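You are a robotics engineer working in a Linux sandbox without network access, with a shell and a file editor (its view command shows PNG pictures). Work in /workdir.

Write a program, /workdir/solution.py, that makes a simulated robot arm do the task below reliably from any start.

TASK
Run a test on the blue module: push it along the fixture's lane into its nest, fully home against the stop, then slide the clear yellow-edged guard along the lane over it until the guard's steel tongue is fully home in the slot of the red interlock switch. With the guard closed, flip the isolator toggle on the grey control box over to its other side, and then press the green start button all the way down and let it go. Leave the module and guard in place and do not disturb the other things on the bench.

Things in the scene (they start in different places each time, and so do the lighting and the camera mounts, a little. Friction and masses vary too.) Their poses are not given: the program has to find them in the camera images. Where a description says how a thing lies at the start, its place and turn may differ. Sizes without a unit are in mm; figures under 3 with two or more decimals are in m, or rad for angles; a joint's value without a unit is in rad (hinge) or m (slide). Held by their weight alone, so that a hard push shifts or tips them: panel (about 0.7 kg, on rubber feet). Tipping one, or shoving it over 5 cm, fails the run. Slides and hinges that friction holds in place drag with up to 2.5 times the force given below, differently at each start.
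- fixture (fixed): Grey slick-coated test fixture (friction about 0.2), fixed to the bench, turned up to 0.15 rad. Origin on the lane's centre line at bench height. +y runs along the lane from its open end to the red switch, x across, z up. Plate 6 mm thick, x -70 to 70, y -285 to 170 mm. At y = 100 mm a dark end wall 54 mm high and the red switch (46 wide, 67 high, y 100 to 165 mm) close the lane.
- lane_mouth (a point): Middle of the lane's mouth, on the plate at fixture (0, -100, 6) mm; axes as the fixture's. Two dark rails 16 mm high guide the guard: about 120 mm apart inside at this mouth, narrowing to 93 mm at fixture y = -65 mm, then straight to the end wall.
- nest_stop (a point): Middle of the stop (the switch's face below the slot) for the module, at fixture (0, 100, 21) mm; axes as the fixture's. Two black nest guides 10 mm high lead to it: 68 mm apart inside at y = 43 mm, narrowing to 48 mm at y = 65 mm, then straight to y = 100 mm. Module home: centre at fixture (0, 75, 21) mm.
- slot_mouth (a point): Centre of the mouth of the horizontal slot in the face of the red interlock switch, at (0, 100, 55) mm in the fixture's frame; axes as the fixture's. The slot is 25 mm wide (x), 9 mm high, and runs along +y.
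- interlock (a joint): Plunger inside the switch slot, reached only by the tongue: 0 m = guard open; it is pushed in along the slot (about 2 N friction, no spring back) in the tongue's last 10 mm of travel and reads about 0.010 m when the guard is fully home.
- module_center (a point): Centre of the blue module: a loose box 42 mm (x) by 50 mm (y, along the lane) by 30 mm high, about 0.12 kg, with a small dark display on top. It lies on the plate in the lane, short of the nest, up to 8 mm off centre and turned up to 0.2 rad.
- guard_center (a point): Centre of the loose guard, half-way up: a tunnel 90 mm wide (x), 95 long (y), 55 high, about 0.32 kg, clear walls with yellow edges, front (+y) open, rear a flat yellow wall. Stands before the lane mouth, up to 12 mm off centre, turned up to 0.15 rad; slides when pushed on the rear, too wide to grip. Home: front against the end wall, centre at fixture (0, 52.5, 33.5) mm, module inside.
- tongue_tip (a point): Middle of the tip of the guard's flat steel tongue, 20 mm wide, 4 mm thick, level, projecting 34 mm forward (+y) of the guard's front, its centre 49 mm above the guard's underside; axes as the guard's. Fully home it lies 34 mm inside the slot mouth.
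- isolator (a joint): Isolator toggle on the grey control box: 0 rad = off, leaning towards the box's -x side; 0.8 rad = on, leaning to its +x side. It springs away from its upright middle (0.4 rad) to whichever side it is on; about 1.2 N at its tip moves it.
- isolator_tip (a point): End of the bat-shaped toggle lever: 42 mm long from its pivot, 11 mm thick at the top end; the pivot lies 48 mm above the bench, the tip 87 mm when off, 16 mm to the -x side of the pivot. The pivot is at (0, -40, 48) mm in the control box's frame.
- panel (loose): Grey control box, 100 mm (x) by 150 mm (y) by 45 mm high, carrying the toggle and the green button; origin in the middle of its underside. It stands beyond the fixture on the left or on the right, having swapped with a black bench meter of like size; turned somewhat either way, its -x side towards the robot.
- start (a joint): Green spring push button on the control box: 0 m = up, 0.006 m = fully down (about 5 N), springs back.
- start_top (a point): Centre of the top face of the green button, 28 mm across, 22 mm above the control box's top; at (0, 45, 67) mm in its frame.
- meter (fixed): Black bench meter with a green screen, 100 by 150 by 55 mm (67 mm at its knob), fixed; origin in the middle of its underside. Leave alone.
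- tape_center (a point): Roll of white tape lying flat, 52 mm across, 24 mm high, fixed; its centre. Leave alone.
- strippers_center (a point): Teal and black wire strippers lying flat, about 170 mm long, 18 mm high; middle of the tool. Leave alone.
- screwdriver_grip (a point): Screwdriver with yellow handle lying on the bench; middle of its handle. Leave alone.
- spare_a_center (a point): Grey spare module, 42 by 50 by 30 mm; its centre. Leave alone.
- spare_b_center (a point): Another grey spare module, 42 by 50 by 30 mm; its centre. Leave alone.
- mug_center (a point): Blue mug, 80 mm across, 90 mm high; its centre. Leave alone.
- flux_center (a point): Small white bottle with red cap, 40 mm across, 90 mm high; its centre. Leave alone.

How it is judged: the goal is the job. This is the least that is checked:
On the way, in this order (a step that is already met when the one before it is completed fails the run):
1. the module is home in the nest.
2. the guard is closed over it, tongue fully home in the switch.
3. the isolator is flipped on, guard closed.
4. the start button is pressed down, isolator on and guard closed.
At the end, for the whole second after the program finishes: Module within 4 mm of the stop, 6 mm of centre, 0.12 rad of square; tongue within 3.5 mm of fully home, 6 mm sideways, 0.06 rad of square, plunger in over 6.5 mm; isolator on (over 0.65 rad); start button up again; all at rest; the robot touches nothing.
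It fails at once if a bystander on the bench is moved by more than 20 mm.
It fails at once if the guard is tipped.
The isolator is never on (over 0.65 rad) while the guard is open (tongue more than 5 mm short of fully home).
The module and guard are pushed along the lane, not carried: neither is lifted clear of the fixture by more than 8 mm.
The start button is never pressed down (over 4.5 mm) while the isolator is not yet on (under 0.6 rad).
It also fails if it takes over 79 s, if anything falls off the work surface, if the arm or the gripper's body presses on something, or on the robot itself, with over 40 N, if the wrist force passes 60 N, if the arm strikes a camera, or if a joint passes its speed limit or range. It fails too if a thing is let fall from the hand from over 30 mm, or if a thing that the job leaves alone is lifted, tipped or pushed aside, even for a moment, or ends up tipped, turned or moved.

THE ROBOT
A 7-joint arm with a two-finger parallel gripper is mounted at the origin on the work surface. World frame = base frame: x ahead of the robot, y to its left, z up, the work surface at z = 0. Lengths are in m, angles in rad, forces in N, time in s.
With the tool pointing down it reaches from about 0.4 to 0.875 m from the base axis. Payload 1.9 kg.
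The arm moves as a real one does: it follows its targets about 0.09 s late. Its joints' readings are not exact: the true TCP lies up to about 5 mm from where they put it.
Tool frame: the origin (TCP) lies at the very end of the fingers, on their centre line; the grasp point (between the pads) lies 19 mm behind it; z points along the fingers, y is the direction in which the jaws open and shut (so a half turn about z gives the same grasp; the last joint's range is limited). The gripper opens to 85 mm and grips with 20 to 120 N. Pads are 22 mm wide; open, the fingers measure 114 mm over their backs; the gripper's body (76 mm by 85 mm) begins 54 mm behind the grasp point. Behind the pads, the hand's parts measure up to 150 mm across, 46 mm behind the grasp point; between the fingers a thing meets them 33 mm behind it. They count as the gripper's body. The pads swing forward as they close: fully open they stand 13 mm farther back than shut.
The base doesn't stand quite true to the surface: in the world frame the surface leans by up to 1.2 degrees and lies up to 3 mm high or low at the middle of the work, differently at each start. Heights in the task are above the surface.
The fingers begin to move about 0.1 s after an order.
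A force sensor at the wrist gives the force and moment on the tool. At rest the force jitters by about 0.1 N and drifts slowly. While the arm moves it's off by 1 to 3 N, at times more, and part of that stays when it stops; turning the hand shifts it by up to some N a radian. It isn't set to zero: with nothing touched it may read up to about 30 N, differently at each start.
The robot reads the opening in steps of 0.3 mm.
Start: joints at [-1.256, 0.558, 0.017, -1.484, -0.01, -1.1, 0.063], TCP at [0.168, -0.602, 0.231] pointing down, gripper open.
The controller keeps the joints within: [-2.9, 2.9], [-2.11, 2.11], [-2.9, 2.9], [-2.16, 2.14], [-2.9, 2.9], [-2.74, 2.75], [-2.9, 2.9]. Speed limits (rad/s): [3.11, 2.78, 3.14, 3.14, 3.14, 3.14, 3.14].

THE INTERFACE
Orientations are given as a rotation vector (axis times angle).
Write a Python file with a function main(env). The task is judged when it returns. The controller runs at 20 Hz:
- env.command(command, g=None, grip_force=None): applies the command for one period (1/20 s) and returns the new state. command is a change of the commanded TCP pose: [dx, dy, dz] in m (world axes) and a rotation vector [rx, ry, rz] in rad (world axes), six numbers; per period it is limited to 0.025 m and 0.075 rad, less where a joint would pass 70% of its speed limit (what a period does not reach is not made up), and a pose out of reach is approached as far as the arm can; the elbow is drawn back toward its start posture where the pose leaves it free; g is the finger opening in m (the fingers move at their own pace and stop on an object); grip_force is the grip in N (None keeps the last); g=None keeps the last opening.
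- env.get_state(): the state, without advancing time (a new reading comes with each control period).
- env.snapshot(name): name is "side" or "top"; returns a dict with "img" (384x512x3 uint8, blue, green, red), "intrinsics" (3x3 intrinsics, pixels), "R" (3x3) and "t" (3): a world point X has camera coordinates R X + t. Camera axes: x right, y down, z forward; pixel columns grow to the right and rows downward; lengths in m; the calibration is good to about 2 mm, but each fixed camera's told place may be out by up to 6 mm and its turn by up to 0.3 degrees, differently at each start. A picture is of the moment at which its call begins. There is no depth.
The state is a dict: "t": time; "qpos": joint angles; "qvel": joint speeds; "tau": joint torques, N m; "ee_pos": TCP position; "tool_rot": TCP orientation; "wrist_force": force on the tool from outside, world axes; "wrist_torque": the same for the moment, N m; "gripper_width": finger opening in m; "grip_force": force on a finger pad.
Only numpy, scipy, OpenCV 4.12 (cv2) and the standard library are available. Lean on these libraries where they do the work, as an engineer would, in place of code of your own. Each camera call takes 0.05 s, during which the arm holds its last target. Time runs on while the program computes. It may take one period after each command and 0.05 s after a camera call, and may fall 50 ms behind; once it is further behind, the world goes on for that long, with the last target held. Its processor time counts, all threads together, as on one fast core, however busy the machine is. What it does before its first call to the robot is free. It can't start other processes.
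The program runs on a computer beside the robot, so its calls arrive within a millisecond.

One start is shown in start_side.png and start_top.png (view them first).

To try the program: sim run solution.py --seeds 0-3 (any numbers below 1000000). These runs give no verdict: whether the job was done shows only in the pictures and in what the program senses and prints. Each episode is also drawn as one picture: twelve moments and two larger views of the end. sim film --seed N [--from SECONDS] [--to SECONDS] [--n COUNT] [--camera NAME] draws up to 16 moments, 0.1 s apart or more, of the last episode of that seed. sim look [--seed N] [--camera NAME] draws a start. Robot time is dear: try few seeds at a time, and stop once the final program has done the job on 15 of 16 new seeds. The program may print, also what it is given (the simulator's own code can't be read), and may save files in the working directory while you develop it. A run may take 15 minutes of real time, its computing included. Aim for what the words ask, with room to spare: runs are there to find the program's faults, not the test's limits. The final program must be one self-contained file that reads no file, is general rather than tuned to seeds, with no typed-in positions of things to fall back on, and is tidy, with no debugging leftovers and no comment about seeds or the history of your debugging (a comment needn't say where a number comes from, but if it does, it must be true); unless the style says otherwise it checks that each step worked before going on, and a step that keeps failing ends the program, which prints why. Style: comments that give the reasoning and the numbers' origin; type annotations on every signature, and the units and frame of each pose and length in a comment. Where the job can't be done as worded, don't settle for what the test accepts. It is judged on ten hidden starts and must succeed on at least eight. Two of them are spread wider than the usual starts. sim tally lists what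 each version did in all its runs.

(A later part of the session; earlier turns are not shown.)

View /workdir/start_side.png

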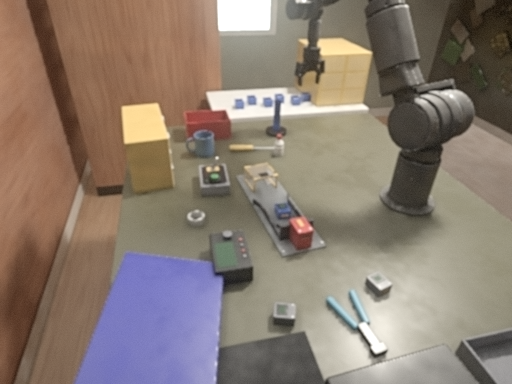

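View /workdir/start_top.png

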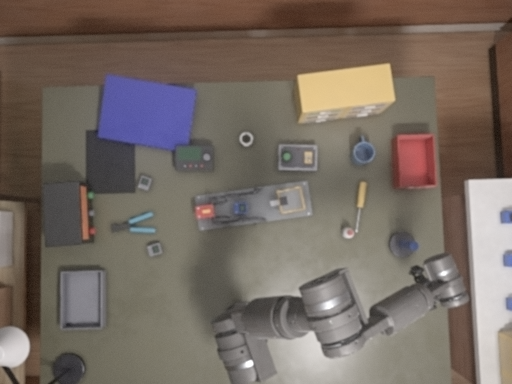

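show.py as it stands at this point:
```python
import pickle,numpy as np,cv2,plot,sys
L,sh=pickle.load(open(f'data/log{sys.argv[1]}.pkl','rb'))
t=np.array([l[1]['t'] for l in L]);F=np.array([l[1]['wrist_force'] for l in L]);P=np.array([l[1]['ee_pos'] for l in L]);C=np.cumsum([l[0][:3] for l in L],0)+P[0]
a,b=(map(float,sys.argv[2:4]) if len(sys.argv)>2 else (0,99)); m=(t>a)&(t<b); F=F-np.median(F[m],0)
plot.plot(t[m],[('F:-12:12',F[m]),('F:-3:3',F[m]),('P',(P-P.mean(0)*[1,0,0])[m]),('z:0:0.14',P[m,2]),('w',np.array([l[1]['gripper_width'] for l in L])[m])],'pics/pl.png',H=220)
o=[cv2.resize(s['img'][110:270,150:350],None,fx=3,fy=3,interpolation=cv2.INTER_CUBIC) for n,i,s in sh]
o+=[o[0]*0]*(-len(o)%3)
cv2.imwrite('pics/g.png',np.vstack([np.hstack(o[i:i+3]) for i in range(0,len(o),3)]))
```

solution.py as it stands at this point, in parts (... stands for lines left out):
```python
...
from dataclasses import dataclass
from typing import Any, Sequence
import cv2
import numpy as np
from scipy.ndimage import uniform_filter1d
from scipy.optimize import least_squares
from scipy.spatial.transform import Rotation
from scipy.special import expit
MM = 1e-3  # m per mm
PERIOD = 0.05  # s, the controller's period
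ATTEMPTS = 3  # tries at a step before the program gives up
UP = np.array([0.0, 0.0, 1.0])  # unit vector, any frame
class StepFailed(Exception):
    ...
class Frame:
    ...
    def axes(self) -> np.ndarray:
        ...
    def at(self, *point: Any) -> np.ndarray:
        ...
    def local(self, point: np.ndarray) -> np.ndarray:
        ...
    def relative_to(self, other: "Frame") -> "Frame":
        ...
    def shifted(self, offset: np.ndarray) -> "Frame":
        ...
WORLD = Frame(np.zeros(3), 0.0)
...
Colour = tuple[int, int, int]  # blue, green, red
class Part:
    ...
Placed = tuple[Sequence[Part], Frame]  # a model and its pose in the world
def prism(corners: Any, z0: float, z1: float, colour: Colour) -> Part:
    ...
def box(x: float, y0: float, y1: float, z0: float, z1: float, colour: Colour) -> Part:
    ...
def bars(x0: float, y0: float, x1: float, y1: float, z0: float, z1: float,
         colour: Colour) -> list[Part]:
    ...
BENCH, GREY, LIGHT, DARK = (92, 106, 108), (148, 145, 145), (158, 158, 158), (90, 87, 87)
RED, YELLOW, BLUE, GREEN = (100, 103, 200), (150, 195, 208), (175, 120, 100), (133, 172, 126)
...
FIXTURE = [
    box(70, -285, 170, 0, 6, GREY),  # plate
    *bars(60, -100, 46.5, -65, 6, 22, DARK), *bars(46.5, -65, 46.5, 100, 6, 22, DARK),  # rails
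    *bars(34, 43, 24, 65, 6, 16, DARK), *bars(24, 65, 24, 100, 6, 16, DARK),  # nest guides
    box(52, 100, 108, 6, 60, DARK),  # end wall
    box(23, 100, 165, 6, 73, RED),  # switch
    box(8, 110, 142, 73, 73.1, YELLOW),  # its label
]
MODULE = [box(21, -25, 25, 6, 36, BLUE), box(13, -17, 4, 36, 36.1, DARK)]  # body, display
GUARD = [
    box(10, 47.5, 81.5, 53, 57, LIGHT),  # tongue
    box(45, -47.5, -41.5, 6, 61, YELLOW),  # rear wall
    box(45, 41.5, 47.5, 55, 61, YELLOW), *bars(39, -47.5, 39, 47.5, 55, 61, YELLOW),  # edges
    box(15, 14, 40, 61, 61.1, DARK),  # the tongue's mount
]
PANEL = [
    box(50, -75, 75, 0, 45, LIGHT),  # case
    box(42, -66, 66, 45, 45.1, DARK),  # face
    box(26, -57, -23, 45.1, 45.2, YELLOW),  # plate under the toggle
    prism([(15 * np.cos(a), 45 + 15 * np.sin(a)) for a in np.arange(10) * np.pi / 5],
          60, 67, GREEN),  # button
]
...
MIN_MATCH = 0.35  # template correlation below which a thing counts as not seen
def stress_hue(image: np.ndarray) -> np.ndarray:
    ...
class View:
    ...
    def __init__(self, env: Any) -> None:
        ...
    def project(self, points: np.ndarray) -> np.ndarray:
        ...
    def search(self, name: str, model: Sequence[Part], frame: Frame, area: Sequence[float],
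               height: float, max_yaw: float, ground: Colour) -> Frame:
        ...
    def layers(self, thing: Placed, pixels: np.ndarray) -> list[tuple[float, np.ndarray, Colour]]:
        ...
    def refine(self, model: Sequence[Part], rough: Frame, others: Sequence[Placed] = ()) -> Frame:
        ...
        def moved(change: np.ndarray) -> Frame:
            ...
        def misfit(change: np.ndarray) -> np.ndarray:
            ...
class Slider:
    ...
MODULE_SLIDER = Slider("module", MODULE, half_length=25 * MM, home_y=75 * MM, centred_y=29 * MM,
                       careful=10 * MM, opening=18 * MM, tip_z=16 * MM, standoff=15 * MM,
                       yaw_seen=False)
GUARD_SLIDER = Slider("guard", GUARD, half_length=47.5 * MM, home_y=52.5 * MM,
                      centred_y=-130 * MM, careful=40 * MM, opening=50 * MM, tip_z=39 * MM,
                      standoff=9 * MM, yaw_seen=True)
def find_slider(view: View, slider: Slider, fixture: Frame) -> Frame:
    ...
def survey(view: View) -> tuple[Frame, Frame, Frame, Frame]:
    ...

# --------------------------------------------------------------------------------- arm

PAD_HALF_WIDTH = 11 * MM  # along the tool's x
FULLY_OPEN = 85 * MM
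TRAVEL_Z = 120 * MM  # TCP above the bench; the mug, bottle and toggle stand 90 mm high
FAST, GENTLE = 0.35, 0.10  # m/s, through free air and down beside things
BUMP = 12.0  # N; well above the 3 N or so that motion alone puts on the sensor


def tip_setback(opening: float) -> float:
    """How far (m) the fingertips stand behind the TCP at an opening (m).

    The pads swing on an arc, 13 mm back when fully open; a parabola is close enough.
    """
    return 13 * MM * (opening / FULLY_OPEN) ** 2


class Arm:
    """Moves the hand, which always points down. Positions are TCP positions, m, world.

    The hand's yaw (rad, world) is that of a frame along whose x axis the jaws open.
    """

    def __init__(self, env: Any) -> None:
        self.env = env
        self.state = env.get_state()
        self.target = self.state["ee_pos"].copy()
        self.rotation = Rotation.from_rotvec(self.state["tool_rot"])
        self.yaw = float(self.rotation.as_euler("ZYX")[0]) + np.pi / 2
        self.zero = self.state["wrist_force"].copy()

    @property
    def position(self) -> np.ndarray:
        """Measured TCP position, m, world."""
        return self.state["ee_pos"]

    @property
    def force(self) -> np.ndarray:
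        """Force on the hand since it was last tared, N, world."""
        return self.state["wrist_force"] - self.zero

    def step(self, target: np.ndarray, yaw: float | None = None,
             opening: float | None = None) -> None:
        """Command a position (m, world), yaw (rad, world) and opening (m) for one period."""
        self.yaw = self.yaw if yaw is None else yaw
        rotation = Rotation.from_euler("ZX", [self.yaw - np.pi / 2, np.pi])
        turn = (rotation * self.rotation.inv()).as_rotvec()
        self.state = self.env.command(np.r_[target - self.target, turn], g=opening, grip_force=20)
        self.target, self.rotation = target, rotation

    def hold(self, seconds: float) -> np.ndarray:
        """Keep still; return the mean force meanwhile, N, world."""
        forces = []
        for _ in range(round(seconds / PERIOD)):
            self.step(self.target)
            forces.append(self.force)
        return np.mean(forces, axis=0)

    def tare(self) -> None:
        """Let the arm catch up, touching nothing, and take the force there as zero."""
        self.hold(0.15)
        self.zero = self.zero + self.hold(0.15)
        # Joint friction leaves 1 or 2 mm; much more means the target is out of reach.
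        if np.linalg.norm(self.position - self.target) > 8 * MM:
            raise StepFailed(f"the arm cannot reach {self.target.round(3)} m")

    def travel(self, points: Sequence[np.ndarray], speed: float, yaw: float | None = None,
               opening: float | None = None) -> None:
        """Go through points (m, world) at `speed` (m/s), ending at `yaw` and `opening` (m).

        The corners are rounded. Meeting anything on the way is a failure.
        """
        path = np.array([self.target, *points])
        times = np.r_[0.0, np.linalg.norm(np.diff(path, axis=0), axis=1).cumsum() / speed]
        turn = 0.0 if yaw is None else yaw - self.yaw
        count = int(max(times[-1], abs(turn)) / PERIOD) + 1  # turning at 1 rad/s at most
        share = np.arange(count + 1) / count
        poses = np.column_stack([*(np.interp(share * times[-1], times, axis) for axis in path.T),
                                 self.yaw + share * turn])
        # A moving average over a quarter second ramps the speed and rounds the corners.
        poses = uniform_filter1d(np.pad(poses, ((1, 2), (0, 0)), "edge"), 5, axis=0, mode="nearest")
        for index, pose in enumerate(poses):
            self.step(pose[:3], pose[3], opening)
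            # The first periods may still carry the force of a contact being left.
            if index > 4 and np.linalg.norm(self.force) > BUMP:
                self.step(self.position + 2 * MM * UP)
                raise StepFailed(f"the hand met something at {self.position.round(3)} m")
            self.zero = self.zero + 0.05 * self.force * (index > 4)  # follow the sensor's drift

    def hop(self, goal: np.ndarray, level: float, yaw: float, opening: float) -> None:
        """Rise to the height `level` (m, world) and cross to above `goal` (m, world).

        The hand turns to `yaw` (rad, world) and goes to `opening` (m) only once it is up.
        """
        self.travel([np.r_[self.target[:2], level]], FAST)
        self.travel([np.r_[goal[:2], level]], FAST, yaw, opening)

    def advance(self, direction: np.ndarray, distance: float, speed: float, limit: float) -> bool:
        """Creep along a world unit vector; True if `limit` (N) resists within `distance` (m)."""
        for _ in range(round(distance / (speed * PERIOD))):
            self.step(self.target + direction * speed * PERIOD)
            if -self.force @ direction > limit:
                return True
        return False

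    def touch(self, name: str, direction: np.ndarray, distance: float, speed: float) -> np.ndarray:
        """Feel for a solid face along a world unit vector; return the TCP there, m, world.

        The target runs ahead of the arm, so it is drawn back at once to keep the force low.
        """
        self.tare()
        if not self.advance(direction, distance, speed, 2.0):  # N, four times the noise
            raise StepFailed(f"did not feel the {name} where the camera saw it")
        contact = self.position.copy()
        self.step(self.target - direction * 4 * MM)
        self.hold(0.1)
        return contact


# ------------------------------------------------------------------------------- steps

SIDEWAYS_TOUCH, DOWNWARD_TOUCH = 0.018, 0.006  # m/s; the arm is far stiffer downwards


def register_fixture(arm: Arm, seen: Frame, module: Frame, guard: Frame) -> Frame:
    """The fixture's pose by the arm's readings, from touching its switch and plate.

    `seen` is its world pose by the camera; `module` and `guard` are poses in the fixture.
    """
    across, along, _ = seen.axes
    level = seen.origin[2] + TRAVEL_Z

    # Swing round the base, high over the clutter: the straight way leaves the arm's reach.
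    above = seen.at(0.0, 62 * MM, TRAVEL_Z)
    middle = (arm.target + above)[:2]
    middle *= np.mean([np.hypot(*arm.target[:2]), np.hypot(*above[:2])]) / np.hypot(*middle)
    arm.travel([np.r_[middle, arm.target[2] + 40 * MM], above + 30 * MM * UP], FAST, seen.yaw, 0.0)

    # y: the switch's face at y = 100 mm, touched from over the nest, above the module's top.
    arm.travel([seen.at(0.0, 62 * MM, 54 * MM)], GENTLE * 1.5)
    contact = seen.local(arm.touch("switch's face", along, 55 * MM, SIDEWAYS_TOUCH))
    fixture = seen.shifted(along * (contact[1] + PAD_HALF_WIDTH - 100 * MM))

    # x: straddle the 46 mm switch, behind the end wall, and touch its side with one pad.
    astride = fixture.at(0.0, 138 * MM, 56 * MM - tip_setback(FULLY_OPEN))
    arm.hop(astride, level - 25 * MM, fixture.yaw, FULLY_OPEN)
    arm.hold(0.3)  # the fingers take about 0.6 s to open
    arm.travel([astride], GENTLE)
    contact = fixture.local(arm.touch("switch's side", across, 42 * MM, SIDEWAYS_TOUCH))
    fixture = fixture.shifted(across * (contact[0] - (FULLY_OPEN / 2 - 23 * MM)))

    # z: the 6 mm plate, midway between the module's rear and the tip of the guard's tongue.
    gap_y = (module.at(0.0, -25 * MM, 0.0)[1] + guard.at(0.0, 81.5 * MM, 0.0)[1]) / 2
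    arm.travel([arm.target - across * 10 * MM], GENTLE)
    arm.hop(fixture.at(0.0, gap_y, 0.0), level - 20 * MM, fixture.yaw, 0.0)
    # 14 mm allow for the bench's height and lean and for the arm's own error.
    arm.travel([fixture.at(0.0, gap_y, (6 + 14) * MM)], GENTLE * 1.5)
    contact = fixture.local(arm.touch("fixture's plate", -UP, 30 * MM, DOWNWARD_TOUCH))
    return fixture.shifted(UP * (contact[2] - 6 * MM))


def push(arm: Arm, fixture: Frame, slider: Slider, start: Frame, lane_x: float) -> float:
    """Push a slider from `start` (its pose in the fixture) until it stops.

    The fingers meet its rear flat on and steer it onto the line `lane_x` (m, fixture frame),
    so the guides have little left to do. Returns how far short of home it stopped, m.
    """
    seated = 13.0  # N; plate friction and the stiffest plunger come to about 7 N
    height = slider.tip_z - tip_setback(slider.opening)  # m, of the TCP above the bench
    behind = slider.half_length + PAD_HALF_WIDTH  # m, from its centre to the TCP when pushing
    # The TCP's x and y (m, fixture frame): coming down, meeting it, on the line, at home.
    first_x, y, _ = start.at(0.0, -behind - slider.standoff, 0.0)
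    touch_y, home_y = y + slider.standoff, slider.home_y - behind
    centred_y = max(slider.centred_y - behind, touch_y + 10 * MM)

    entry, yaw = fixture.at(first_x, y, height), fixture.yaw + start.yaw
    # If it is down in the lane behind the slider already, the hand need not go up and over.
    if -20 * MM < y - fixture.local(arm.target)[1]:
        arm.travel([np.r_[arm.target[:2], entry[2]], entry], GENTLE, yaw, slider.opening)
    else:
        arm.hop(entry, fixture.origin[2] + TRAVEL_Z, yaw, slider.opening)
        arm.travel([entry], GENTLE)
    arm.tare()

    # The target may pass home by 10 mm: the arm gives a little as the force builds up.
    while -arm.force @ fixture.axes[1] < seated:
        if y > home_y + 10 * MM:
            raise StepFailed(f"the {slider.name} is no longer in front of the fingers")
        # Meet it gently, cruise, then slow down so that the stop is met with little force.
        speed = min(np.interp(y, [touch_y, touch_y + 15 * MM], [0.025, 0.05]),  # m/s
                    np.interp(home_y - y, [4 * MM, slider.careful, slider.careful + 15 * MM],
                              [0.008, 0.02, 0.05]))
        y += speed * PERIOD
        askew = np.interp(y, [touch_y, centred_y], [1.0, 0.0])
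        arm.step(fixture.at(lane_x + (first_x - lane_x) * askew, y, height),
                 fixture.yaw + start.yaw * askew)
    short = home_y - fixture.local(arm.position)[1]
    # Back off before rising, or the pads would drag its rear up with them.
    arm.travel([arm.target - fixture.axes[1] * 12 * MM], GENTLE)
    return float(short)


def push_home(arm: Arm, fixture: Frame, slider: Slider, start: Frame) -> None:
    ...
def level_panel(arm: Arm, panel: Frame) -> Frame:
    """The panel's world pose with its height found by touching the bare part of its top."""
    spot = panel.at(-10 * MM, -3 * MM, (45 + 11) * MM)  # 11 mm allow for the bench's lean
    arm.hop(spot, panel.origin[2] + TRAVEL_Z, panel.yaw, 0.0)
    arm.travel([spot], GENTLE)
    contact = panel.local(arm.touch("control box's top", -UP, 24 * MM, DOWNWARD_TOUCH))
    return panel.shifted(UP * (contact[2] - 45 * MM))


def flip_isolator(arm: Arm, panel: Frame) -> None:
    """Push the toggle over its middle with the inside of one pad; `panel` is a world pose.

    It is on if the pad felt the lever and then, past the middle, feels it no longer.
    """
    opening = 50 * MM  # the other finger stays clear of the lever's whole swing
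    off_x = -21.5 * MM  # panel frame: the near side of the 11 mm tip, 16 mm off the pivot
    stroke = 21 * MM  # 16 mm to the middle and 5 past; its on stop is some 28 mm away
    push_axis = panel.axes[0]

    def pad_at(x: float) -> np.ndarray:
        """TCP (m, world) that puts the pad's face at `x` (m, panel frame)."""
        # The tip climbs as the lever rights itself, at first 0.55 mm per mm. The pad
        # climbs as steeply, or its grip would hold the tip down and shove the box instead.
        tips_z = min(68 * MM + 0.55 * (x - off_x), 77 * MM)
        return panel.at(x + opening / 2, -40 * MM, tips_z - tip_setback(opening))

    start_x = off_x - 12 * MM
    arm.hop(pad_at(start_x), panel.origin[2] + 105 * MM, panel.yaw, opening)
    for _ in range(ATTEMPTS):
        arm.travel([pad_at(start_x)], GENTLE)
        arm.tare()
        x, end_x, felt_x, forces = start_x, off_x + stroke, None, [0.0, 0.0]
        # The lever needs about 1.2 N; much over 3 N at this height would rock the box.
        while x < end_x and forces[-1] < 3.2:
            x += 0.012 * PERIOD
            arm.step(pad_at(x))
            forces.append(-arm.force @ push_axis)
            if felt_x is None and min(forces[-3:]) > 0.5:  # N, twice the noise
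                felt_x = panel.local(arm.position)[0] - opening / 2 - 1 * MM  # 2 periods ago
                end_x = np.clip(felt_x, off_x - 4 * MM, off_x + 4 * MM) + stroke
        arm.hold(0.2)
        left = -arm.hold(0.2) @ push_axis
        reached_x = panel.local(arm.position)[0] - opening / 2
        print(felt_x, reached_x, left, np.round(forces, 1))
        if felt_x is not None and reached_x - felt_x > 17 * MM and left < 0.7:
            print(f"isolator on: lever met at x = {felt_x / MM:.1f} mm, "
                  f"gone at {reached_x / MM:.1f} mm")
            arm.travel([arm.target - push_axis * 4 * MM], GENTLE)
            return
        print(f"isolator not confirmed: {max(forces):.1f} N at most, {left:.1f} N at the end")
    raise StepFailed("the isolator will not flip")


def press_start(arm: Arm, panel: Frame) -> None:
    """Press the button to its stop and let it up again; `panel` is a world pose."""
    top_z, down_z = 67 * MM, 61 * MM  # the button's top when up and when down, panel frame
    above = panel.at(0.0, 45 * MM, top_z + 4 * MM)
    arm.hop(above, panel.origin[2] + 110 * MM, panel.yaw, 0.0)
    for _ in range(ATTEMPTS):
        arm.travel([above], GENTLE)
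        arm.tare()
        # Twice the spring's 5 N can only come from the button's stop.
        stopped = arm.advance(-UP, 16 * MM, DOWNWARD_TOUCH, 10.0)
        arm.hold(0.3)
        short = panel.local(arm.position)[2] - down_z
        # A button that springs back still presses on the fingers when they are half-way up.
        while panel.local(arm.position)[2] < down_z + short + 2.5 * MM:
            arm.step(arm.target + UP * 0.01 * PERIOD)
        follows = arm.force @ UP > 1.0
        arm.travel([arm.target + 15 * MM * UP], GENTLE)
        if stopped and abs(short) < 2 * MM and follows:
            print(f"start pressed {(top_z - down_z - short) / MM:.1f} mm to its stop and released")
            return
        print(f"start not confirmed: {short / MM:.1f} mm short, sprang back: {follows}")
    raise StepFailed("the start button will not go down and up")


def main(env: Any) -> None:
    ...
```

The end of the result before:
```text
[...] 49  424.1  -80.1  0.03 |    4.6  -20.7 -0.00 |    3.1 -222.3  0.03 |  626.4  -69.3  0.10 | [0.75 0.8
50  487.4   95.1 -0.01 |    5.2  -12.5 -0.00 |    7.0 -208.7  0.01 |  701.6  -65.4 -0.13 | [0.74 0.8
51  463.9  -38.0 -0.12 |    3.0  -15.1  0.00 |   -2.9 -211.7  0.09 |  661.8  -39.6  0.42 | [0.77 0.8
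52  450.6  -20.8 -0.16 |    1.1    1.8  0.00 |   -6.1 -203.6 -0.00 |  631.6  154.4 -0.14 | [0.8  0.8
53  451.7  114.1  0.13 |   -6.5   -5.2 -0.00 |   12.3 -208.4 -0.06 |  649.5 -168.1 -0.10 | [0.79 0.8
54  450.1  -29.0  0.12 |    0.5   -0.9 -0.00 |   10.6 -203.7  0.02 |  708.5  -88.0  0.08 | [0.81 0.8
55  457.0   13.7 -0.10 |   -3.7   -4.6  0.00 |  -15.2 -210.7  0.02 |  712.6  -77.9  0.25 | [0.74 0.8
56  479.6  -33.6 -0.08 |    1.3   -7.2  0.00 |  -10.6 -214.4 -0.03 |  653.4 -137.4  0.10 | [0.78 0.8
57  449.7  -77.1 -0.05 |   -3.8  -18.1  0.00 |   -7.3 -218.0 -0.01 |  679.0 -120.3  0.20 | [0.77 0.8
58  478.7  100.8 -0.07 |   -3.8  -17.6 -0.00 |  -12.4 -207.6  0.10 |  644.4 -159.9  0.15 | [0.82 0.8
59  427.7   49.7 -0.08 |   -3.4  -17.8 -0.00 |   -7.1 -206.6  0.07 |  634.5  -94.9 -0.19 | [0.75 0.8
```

```bash
cd /workdir; python3 show.py 003188; python3 - <<'E'
import pickle,numpy as np,cv2
L,sh=pickle.load(open('data/log003188.pkl','rb'))
Q=np.array([l[1]['qpos'] for l in L]);P=np.array([l[1]['ee_pos'] for l in L]);print(Q.min(0).round(2),Q.max(0).round(2))
r=np.hypot(P[:,0],P[:,1])
for i in range(0,len(L),25): print(round(L[i][1]['t'],1),r[i].round(3),P[i,2].round(3),Q[i].round(2))
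cv2.imwrite('pics/g.png',np.hstack([cv2.resize(i[130:280,180:330],None,fx=6,fy=6,interpolation=cv2.INTER_CUBIC) for i in(cv2.imread('looks/side_2.png'),sh[-2][2]['img'])]))
E
```

View /workdir/pics/g.png

View /workdir/pics/pl.png

View /workdir/pics/film_9_2.png

```text
[-1.26  0.3  -0.24 -2.13 -0.01 -1.1   0.06] [ 0.3   0.75  0.02 -1.48  0.26 -0.35  1.79]
0.8 0.625 0.23 [-1.26  0.56  0.02 -1.48 -0.01 -1.1   0.06]
2.0 0.493 0.247 [-0.59  0.32 -0.01 -1.83  0.   -0.99  0.92]
3.3 0.439 0.129 [ 0.07  0.41 -0.03 -2.09  0.02 -0.63  1.72]
4.5 0.435 0.055 [ 0.12  0.57 -0.08 -2.13  0.1  -0.45  1.66]
5.8 0.436 0.068 [ 0.16  0.55 -0.1  -2.1   0.11 -0.51  1.67]
7.0 0.451 0.067 [ 0.28  0.57 -0.12 -2.07  0.12 -0.5   1.77]
8.3 0.459 0.044 [ 0.26  0.62 -0.1  -2.06  0.13 -0.46  1.76]
9.5 0.448 0.101 [ 0.29  0.5  -0.14 -2.06  0.12 -0.59  1.76]
10.8 0.449 0.05 [-0.21  0.6  -0.11 -2.09  0.13 -0.45  1.26]
12.0 0.444 0.018 [-0.23  0.66 -0.1  -2.11  0.16 -0.38  1.24]
13.3 0.444 0.009 [-0.23  0.68 -0.1  -2.11  0.17 -0.36  1.23]
14.5 0.443 0.014 [-0.21  0.67 -0.1  -2.11  0.17 -0.37  1.25]
15.8 0.436 0.016 [-0.12  0.67 -0.12 -2.12  0.2  -0.37  1.29]
17.0 0.43 0.016 [ 0.03  0.67 -0.14 -2.12  0.25 -0.36  1.38]
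18.3 0.428 0.015 [ 0.08  0.67 -0.15 -2.12  0.26 -0.37  1.42]
19.5 0.429 0.098 [ 0.12  0.51 -0.22 -2.08  0.21 -0.58  1.46]
20.8 0.517 0.119 [-0.55  0.58 -0.21 -1.84  0.17 -0.73  0.97]
22.0 0.518 0.033 [-0.6   0.71 -0.13 -1.9   0.16 -0.55  0.96]
23.3 0.5 0.034 [-0.53  0.69 -0.12 -1.95  0.15 -0.51  1.  ]
24.5 0.476 0.034 [-0.41  0.66 -0.11 -2.01  0.15 -0.47  1.05]
25.8 0.453 0.034 [-0.27  0.64 -0.14 -2.07  0.19 -0.44  1.14]
27.0 0.437 0.034 [-0.11  0.64 -0.16 -2.1   0.23 -0.42  1.24]
28.3 0.434 0.034 [-0.06  0.64 -0.17 -2.1   0.24 -0.42  1.28]
29.5 0.432 0.035 [-0.02  0.64 -0.17 -2.11  0.25 -0.42  1.3 ]
30.8 0.431 0.035 [ 0.01  0.64 -0.18 -2.11  0.26 -0.42  1.32]
32.0 0.544 0.12 [-0.03  0.61 -0.19 -1.77  0.15 -0.77  1.36]
33.3 0.591 0.055 [-0.1   0.75 -0.1  -1.69  0.1  -0.7   1.39]
34.5 0.592 0.051 [-0.12  0.75 -0.07 -1.7   0.08 -0.69  1.41]
35.8 0.59 0.106 [-0.13  0.66 -0.06 -1.68  0.05 -0.8   1.42]
37.0 0.6 0.058 [-0.2   0.74 -0.04 -1.69  0.04 -0.72  1.38]
38.3 0.615 0.068 [-0.21  0.74 -0.03 -1.64  0.02 -0.75  1.39]
39.5 0.629 0.075 [-0.21  0.75 -0.01 -1.6   0.01 -0.79  1.41]
40.8 0.626 0.115 [-0.21  0.69 -0.01 -1.59  0.01 -0.86  1.42]
42.0 0.596 0.072 [-0.07  0.71 -0.02 -1.7   0.02 -0.73  1.54]
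43.3 0.596 0.066 [-0.07  0.72 -0.02 -1.7   0.02 -0.72  1.53]
44.5 0.596 0.062 [-0.07  0.73 -0.02 -1.7   0.02 -0.71  1.53]
45.8 0.594 0.127 [-0.07  0.63 -0.02 -1.66  0.02 -0.85  1.54]
```

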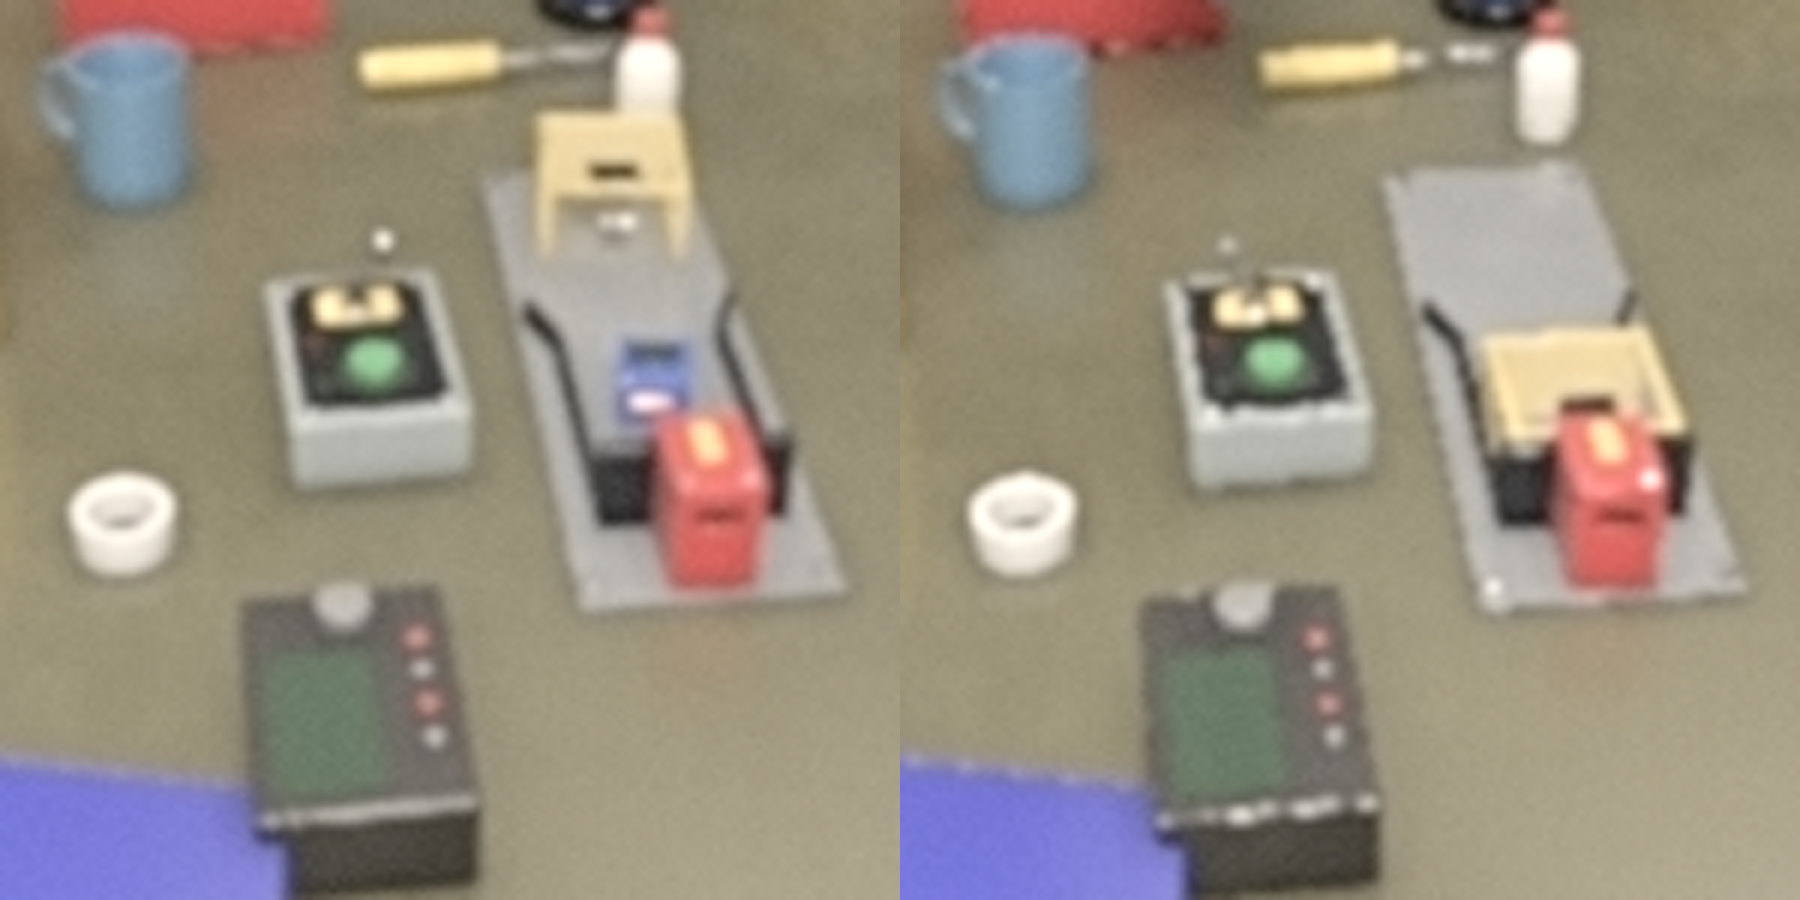

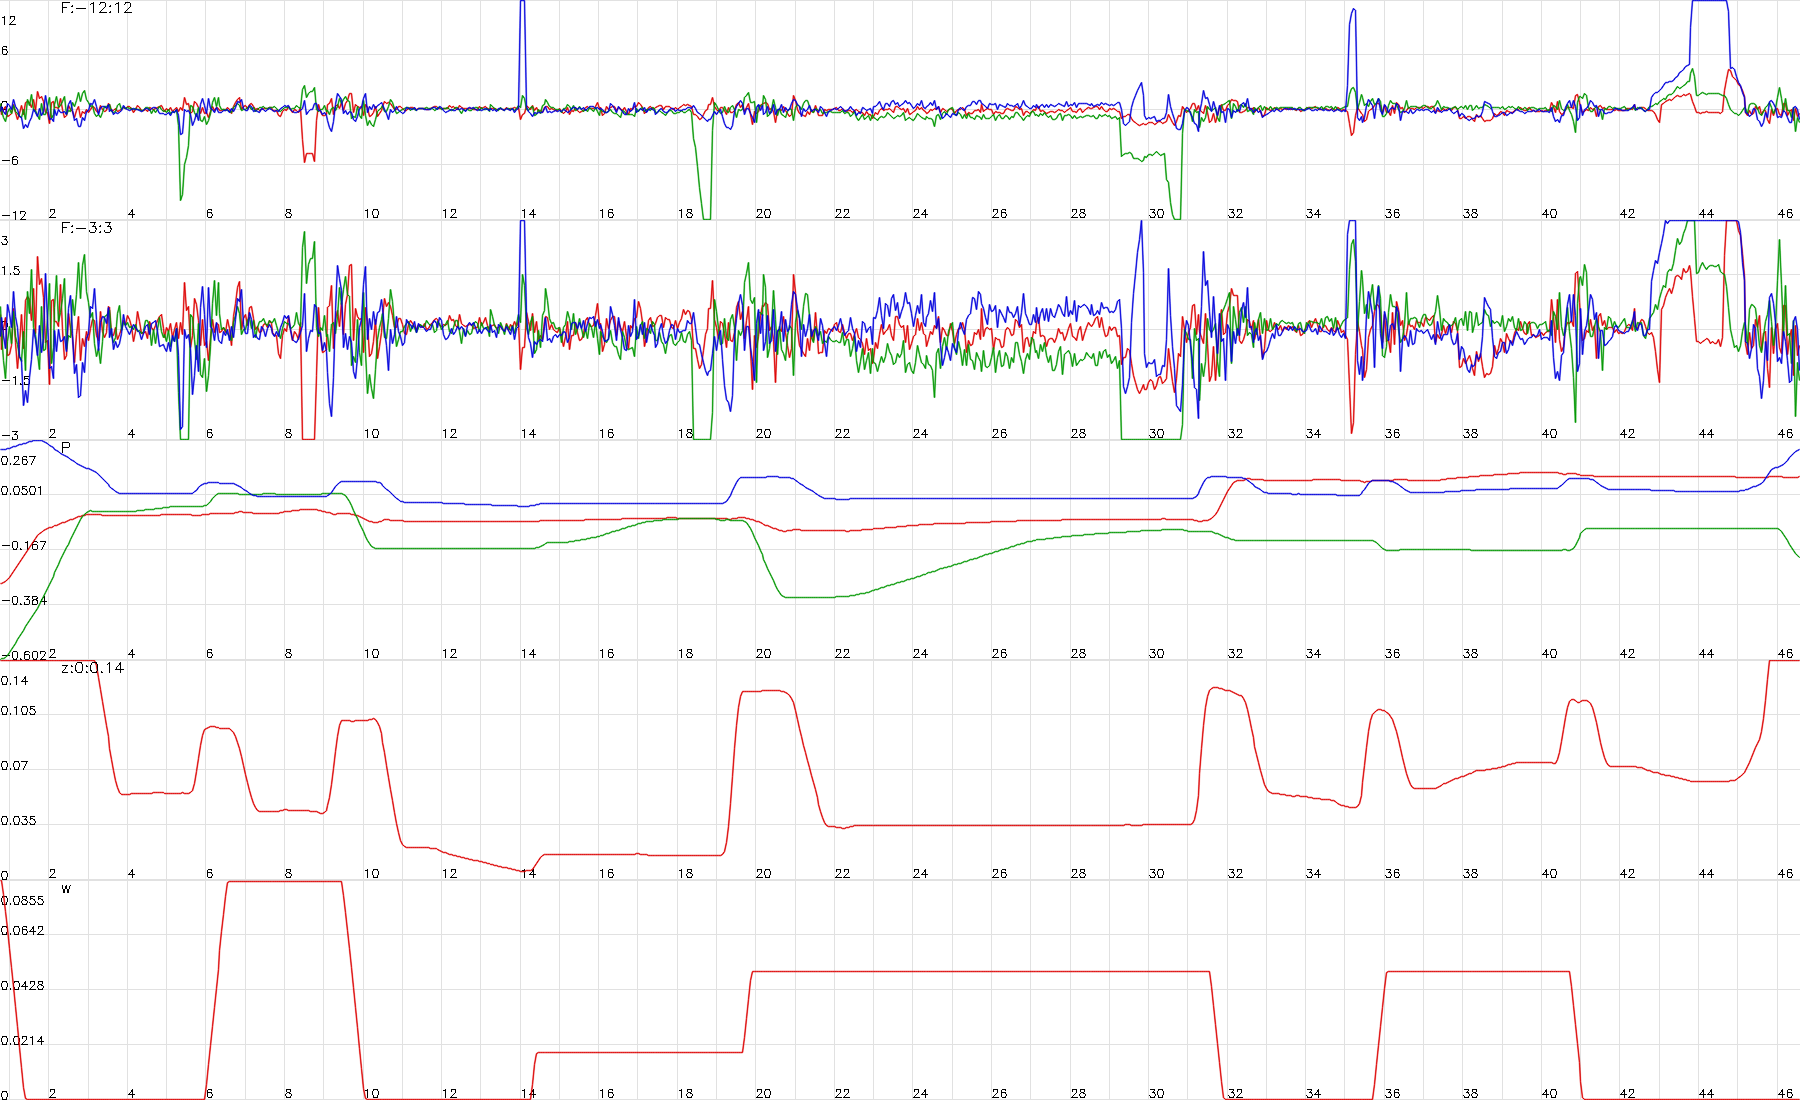

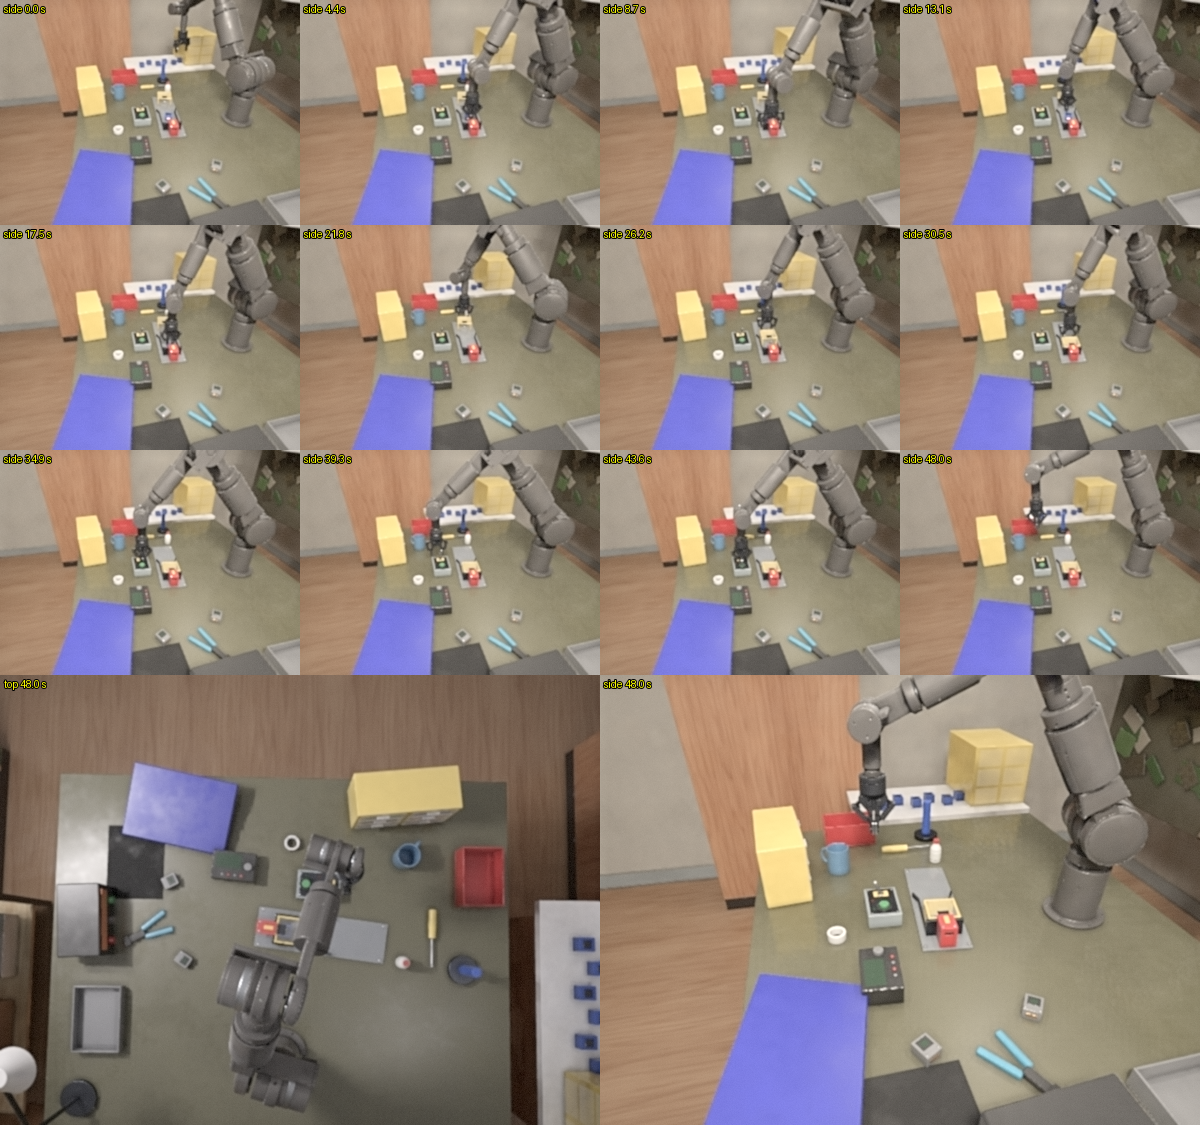

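```bash
cd /workdir; for s in $(seq 60 199); do p=$(sim look --seed $s --camera top | awk '{print $2}'); mv $p looks/top_$s.png; done
cat > t6.py <<'E'
import solution as S, numpy as np, cv2, pickle, sys, glob
from multiprocessing import Pool
cv2.setNumThreads(1)
c=pickle.load(open('data/cap2.pkl','rb'))['top'][0]
class Env:
    def __init__(s,i): s.i=i
    def snapshot(s,n): return dict(c,img=s.i)
sc=[]; mm=cv2.minMaxLoc
def spy(a): r=mm(a); sc.append(r[1]); return r
cv2.minMaxLoc=spy
circ=lambda r:[(r*np.cos(a),r*np.sin(a)) for a in np.arange(10)*np.pi/5]
def one(k):
    sc.clear(); v=S.View(Env(cv2.imread(f'looks/top_{k}.png'))); f,m,g,p=S.survey(v); s=np.array(sc).reshape(4,-1).max(1)
    m=m.relative_to(f);g=g.relative_to(f)
    im=v.image; red=((im[...,2]-im[...,1]>30)&(im[...,2]-im[...,0]>25)).astype('u1'); n,l,st,ce=cv2.connectedComponentsWithStats(red); B=[np.array([9,9,9.])]
    for i in range(1,n):
        if 6<st[i,4]<70:
            C=-c['R'].T@c['t']; r=c['R'].T@np.linalg.solve(c['intrinsics'],[*ce[i],1]); B.append(f.local(C+r*(.09-C[2])/r[2]))
    b=min(B,key=lambda b:np.hypot(b[0],b[1]+.35)); rear=g.at(0,-.0475,0)
    rmin=min(np.hypot(*f.at(0,y,0)[:2]) for y in np.arange(-.28,.14,.01))
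    return [k,rmin*1e3,f.yaw,*m.origin[:2]*1e3,*g.origin[:2]*1e3,g.yaw,*p.origin[:2]*1e3,p.yaw,np.hypot(*p.at(0,-.04,0)[:2])*1e3,*b[:2]*1e3,*(b-rear)[:2]*1e3,*s]
R=np.array(Pool(4).map(one,range(200))); np.set_printoptions(precision=2,suppress=True,linewidth=220)
print('k rmin fyaw mx my gx gy gyaw px py pyaw rp bx by dbx dby scores');print(R.min(0));print(R.max(0));print(R.argmin(0));print(R.argmax(0))
d=np.hypot(np.maximum(abs(R[:,14])-45,0),R[:,15]); print(R[np.argsort(d)[:8]][:,[0,12,13,14,15]]); print(R[np.argsort(R[:,1])[:8],:2].T); print('left',R[R[:,9]>40,0])
E
OMP_NUM_THREADS=1 OPENBLAS_NUM_THREADS=1 python3 t6.py
```

```text
k rmin fyaw mx my gx gy gyaw px py pyaw rp bx by dbx dby scores
[   0.    403.56   -0.19   -9.14  -23.71  -16.84 -225.6    -0.16  543.47 -296.53   -0.35  592.09 -264.59 -581.23 -283.7  -320.31    0.64    0.79    0.71    0.65]
[ 199.    533.57    0.15    9.94    1.76   14.94 -199.54    0.16  720.43  239.68    0.49  740.45 9000.   9000.   9014.21 9258.2     0.82    0.87    0.86    0.93]
[  0 121  10  43 144  45  42  26 147 191  44 130 115 105 115  40  11 159 150 192]
[199 131  44 159  52 123  18  22 103  75 147 101  55  55  55  55  58 158 105 125]
[[  31.   -135.86 -262.38 -133.82  -11.15]
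 [   2.    -53.43 -349.16  -44.47  -92.21]
 [ 182.    -98.52 -346.11 -101.18  -74.08]
 [  36.    -66.27 -364.34  -62.3   -94.52]
 [ 159.   -136.83 -313.58 -126.37  -51.24]
 [ 144.   -104.78 -347.79 -105.35  -76.13]
 [ 172.   -116.1  -330.97 -122.09  -61.26]
 [  30.   -131.02 -312.73 -131.25  -52.92]]
[[121.    21.   161.    30.   167.   130.    93.   133.  ]
 [403.56 404.17 408.73 409.37 411.07 414.09 416.33 416.98]]
left [ 33.  43.  52.  70.  75.  78.  79. 100. 107. 115. 144. 146. 147. 158. 192.]
```

```bash
cd /workdir; python3 - <<'E'
s=open('solution.py').read()
a=s.index("def flip_isolator"); b=s.index("def press_start")
s=s[:a]+'''def flip_isolator(arm: Arm, panel: Frame) -> None:
    """Push the toggle over its middle with the inside of one pad; `panel` is a world pose.

    The lever's 1.2 N is not far above the sensor's error, so the check compares like with
    like: the start of the stroke is repeated, and the lever's resistance must be gone.
    """
    opening = 70 * MM  # wide enough that the other finger cannot flip it back
    off_x = -21.5 * MM  # panel frame: the near side of the 11 mm tip, 16 mm off the pivot
    start_x = off_x - 11 * MM

    def pad_at(x: float) -> np.ndarray:
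        """TCP (m, world) that puts the pad's face at `x` (m, panel frame)."""
        # The tip climbs as the lever rights itself, at first 0.55 mm per mm. The pad
        # climbs as steeply, or its grip would hold the tip down and shove the box instead.
        tips_z = min(68 * MM + 0.55 * (x - off_x), 77 * MM)
        return panel.at(x + opening / 2, -40 * MM, tips_z - tip_setback(opening))

    def sweep(from_x: float, to_x: float) -> float:
        """Move the pad's face along x (m, panel frame); return the mean resistance, N."""
        forces = []
        for x in np.arange(from_x, to_x, 0.012 * PERIOD):
            arm.step(pad_at(x))
            forces.append(-arm.force @ panel.axes[0])
            if forces[-1] > 3.2:  # N; more than this at the lever's height would rock the box
                break
        return float(np.mean(forces))

    def lever_load() -> float:
        """Resistance (N) on the first part of the stroke, 5 to 11 mm into the lever's swing."""
        arm.travel([pad_at(start_x)], GENTLE)
        arm.tare()
        if sweep(start_x, off_x + 5 * MM) > 3.2:
            raise StepFailed("something is in the way of the isolator")
        return sweep(off_x + 5 * MM, off_x + 11 * MM)

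    arm.hop(pad_at(start_x), panel.origin[2] + 105 * MM, panel.yaw, opening)
    before = lever_load()
    for attempt in range(ATTEMPTS):
        # The middle is 16 mm on and the far stop about 28 mm; each new try goes deeper.
        sweep(off_x + 11 * MM, off_x + (23 + 3 * attempt) * MM)
        arm.hold(0.3)
        after = lever_load()
        if before - after > 0.45:  # N, a little under half the lever's force
            print(f"isolator on: its resistance fell from {before:.1f} to {after:.1f} N")
            return
        print(f"isolator not confirmed: resistance {before:.1f} N, then {after:.1f} N")
    raise StepFailed("the isolator will not flip")


'''+s[b:]
# a sweep that meets too much force reports that force
s=s.replace('''            if forces[-1] > 3.2:  # N; more than this at the lever's height would rock the box
                break
''','''            if forces[-1] > rocking:
                return forces[-1]
''').replace("off_x + 5 * MM) > 3.2:","off_x + 5 * MM) > rocking:").replace('''    start_x = off_x - 11 * MM
''','''    start_x = off_x - 11 * MM
    rocking = 3.2  # N; at the lever's height, not much more would rock the 0.7 kg box
''').replace('''        """Move the pad's face along x (m, panel frame); return the mean resistance, N."""''','''        """Move the pad's face along x (m, panel frame); return the mean resistance, N.

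        A force that might rock the box ends the sweep and is returned instead.
        """''')
# lean
a=s.index("class Arm:"); b=s.index("    def hold(")
s=s[:a]+'''class Arm:
    """Moves the hand, which points down. Positions are TCP positions, m, world.

    The hand's attitude is (yaw, lean) in rad: the jaws open along the x axis of an upright
    frame of that world yaw, and the wrist leans over towards that frame's +x.
    """

    def __init__(self, env: Any) -> None:
        self.env = env
        self.state = env.get_state()
        self.target = self.state["ee_pos"].copy()
        self.rotation = Rotation.from_rotvec(self.state["tool_rot"])
        self.attitude: Attitude = (self.rotation.as_euler("ZYX")[0] + np.pi / 2, 0.0)
        self.zero = self.state["wrist_force"].copy()

    @property
    def position(self) -> np.ndarray:
        """Measured TCP position, m, world."""
        return self.state["ee_pos"]

    @property
    def force(self) -> np.ndarray:
        """Force on the hand since it was last tared, N, world."""
        return self.state["wrist_force"] - self.zero

    def step(self, target: np.ndarray, attitude: Attitude | None = None,
             opening: float | None = None) -> None:
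        """Command a position (m, world), attitude and opening (m) for one period."""
        self.attitude = attitude or self.attitude
        yaw, lean = self.attitude
        rotation = Rotation.from_euler("ZX", [yaw - np.pi / 2, np.pi - lean])
        turn = (rotation * self.rotation.inv()).as_rotvec()
        self.state = self.env.command(np.r_[target - self.target, turn], g=opening, grip_force=20)
        self.target, self.rotation = target, rotation

'''+s[b:]
a=s.index("    def travel("); b=s.index("    def advance(")
s=s[:a]+'''    def travel(self, points: Sequence[np.ndarray], speed: float,
               attitude: Attitude | None = None, opening: float | None = None) -> None:
        """Go through points (m, world) at `speed` (m/s), ending at `attitude` and `opening` (m).

        Meeting anything on the way is a failure.
        """
        path = np.array([self.target, *points])
        times = np.r_[0.0, np.linalg.norm(np.diff(path, axis=0), axis=1).cumsum() / speed]
        turn = np.subtract(attitude or self.attitude, self.attitude)
        count = int(max(times[-1], np.linalg.norm(turn)) / PERIOD) + 1  # 1 rad/s at most
        share = np.arange(count + 1) / count
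        poses = np.column_stack([*(np.interp(share * times[-1], times, axis) for axis in path.T),
                                 self.attitude + np.outer(share, turn)])
        # A moving average over a quarter second ramps the speed and rounds the corners.
        padded = np.pad(poses, ((1, 2), (0, 0)), "edge")
        for index, pose in enumerate(uniform_filter1d(padded, 5, axis=0, mode="nearest")):
            self.step(pose[:3], (pose[3], pose[4]), opening)
            if index < 5:  # the first periods may still carry the force of a contact being left
                continue
            if np.linalg.norm(self.force) > BUMP:
                self.step(self.position + 2 * MM * UP)
                raise StepFailed(f"the hand met something at {self.position.round(3)} m")
            self.zero = self.zero + 0.05 * self.force  # follow the sensor's drift

    def hop(self, goal: np.ndarray, level: float, attitude: Attitude, opening: float) -> None:
        """Rise to the height `level` (m, world) and cross to above `goal` (m, world).

        The hand goes to `attitude` and `opening` (m) only once it is up.
        """
        self.travel([np.r_[self.target[:2], level]], FAST)
        self.travel([np.r_[goal[:2], level]], FAST, attitude, opening)

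'''+s[b:]
s=s.replace('''BUMP = 12.0  # N; well above the 3 N or so that motion alone puts on the sensor
''','''BUMP = 12.0  # N; well above the 3 N or so that motion alone puts on the sensor

Attitude = tuple[float, float]  # the hand's yaw and lean, rad; see Arm
''')
s=s.replace("distance, speed, 2.0):  # N, four times the noise","distance, speed, 3.0):  # N, well above the noise")
s=s.replace('''def register_fixture(''','''def lane_lean(fixture: Frame) -> float:
    """The hand's lean (rad) for work in the lane of a fixture at this world pose.

    Upright and this low, the elbow meets its limit about 0.415 m from the base axis. For
    a lane near that, leaning keeps the wrist, some 0.33 m above the TCP, 0.45 m out.
    """
    lane = fixture.at(0.0, np.linspace(-300, 140, 23) * MM, 0.0)
    return float(max(0.45 - np.hypot(lane[:, 0], lane[:, 1]).min(), 0.0) / 0.33)


def register_fixture(''')
s=s.replace('''    level = seen.origin[2] + TRAVEL_Z
''','''    lean = lane_lean(seen)
    attitude = (seen.yaw, lean)
    level = 100 * MM  # world height for hops along the lane; the switch stands 73 mm high
''')
s=s.replace("FAST, seen.yaw, 0.0)","FAST, attitude, 0.0)").replace("level - 25 * MM, fixture.yaw, FULLY_OPEN","level, attitude, FULLY_OPEN").replace("level - 20 * MM, fixture.yaw, 0.0","level, attitude, 0.0")
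s=s.replace('''    fixture = fixture.shifted(across * (contact[0] - (FULLY_OPEN / 2 - 23 * MM)))
''','''    # A leaning pad meets the switch's top edge first.
    pad_x = contact[0] - FULLY_OPEN / 2 + (73 * MM - contact[2]) * np.tan(lean)
    fixture = fixture.shifted(across * (pad_x + 23 * MM))
''')
s=s.replace('''    entry, yaw = fixture.at(first_x, y, height), fixture.yaw + start.yaw
''','''    lean = lane_lean(fixture)
    entry, attitude = fixture.at(first_x, y, height), (fixture.yaw + start.yaw, lean)
''').replace("GENTLE, yaw, slider.opening","GENTLE, attitude, slider.opening").replace("TRAVEL_Z, yaw, slider","TRAVEL_Z, attitude, slider").replace("                 fixture.yaw + start.yaw * askew)","                 (fixture.yaw + start.yaw * askew, lean))")
s=s.replace(", panel.yaw, 0.0)",", (panel.yaw, 0.0), 0.0)").replace(", panel.yaw, opening)",", (panel.yaw, 0.0), opening)")
s=s.replace("    if -20 * MM < y - fixture.local(arm.target)[1]:","    if fixture.local(arm.target)[1] < y + 20 * MM:")
open('solution.py','w').write(s)
E
python3 -c "
from scipy.spatial.transform import Rotation as R;import numpy as np
print('wrist direction',-R.from_euler('ZX',[-np.pi/2,np.pi-.1]).as_matrix()[:,2])"
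cat solution.py devtail.py > dev.py; sim run dev.py --seeds 121;  sim run dev.py --seeds 147
```

```text
wrist direction [9.98334166e-02 2.08166817e-17 9.95004165e-01]
seed 121: ran (52.48 s, 0.92 s of it while the program computed)
  peaks (forces smoothed over 0.04 s; joint_speed as a share of its limit): {'wrist_N': 16.39, 'joint_speed': 0.27}
  printed:
    Frame(origin=array([ 0.41326181, -0.02045727,  0.        ]), yaw=np.float64(0.01594862062256919))
    Frame(origin=array([ 0.00322158, -0.00581134,  0.        ]), yaw=np.float64(0.0007360656876998599))
    Frame(origin=array([-0.0035075 , -0.22314071,  0.        ]), yaw=np.float64(0.04818864140147773))
    Frame(origin=array([ 0.58197405, -0.17117265,  0.        ]), yaw=np.float64(-0.13158965313060392))
    [8.92844311 3.61940377 2.28340145]
    module home: stopped -0.1 mm short
    guard home: stopped 0.2 mm short
    Frame(origin=array([ 0.59090249, -0.16755324,  0.00195439]), yaw=np.float64(-0.13158965313060392))
    isolator on: its resistance fell from 1.3 to 0.3 N
    start pressed 6.0 mm to its stop and released
    test started
    log 040644
seed 121 drawn, picture: /workdir/pics/film_10_121.png
1 run
seed 147: ran (52.15 s, 0.65 s of it while the program computed)
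  peaks (forces smoothed over 0.04 s; joint_speed as a share of its limit): {'wrist_N': 15.39, 'joint_speed': 0.24}
  printed:
    Frame(origin=array([ 0.53394103, -0.0549134 ,  0.        ]), yaw=np.float64(0.01952734642805396))
    Frame(origin=array([ 0.00368849, -0.01442833,  0.        ]), yaw=np.float64(-0.0002853327883715791))
    Frame(origin=array([-0.00320691, -0.22164105,  0.        ]), yaw=np.float64(-0.12214141611629997))
    Frame(origin=array([0.54806437, 0.23701897, 0.        ]), yaw=np.float64(0.5039987685730234))
    [4.38543664 0.50808146 2.21551553]
    module home: stopped 0.2 mm short
    guard home: stopped 0.6 mm short
    Frame(origin=array([0.5524498 , 0.23752705, 0.00317817]), yaw=np.float64(0.5039987685730234))
    isolator on: its resistance fell from 1.1 to 0.2 N
    start pressed 6.2 mm to its stop and released
    test started
    log 003786
seed 147 drawn, picture: /workdir/pics/film_11_147.png
1 run
```

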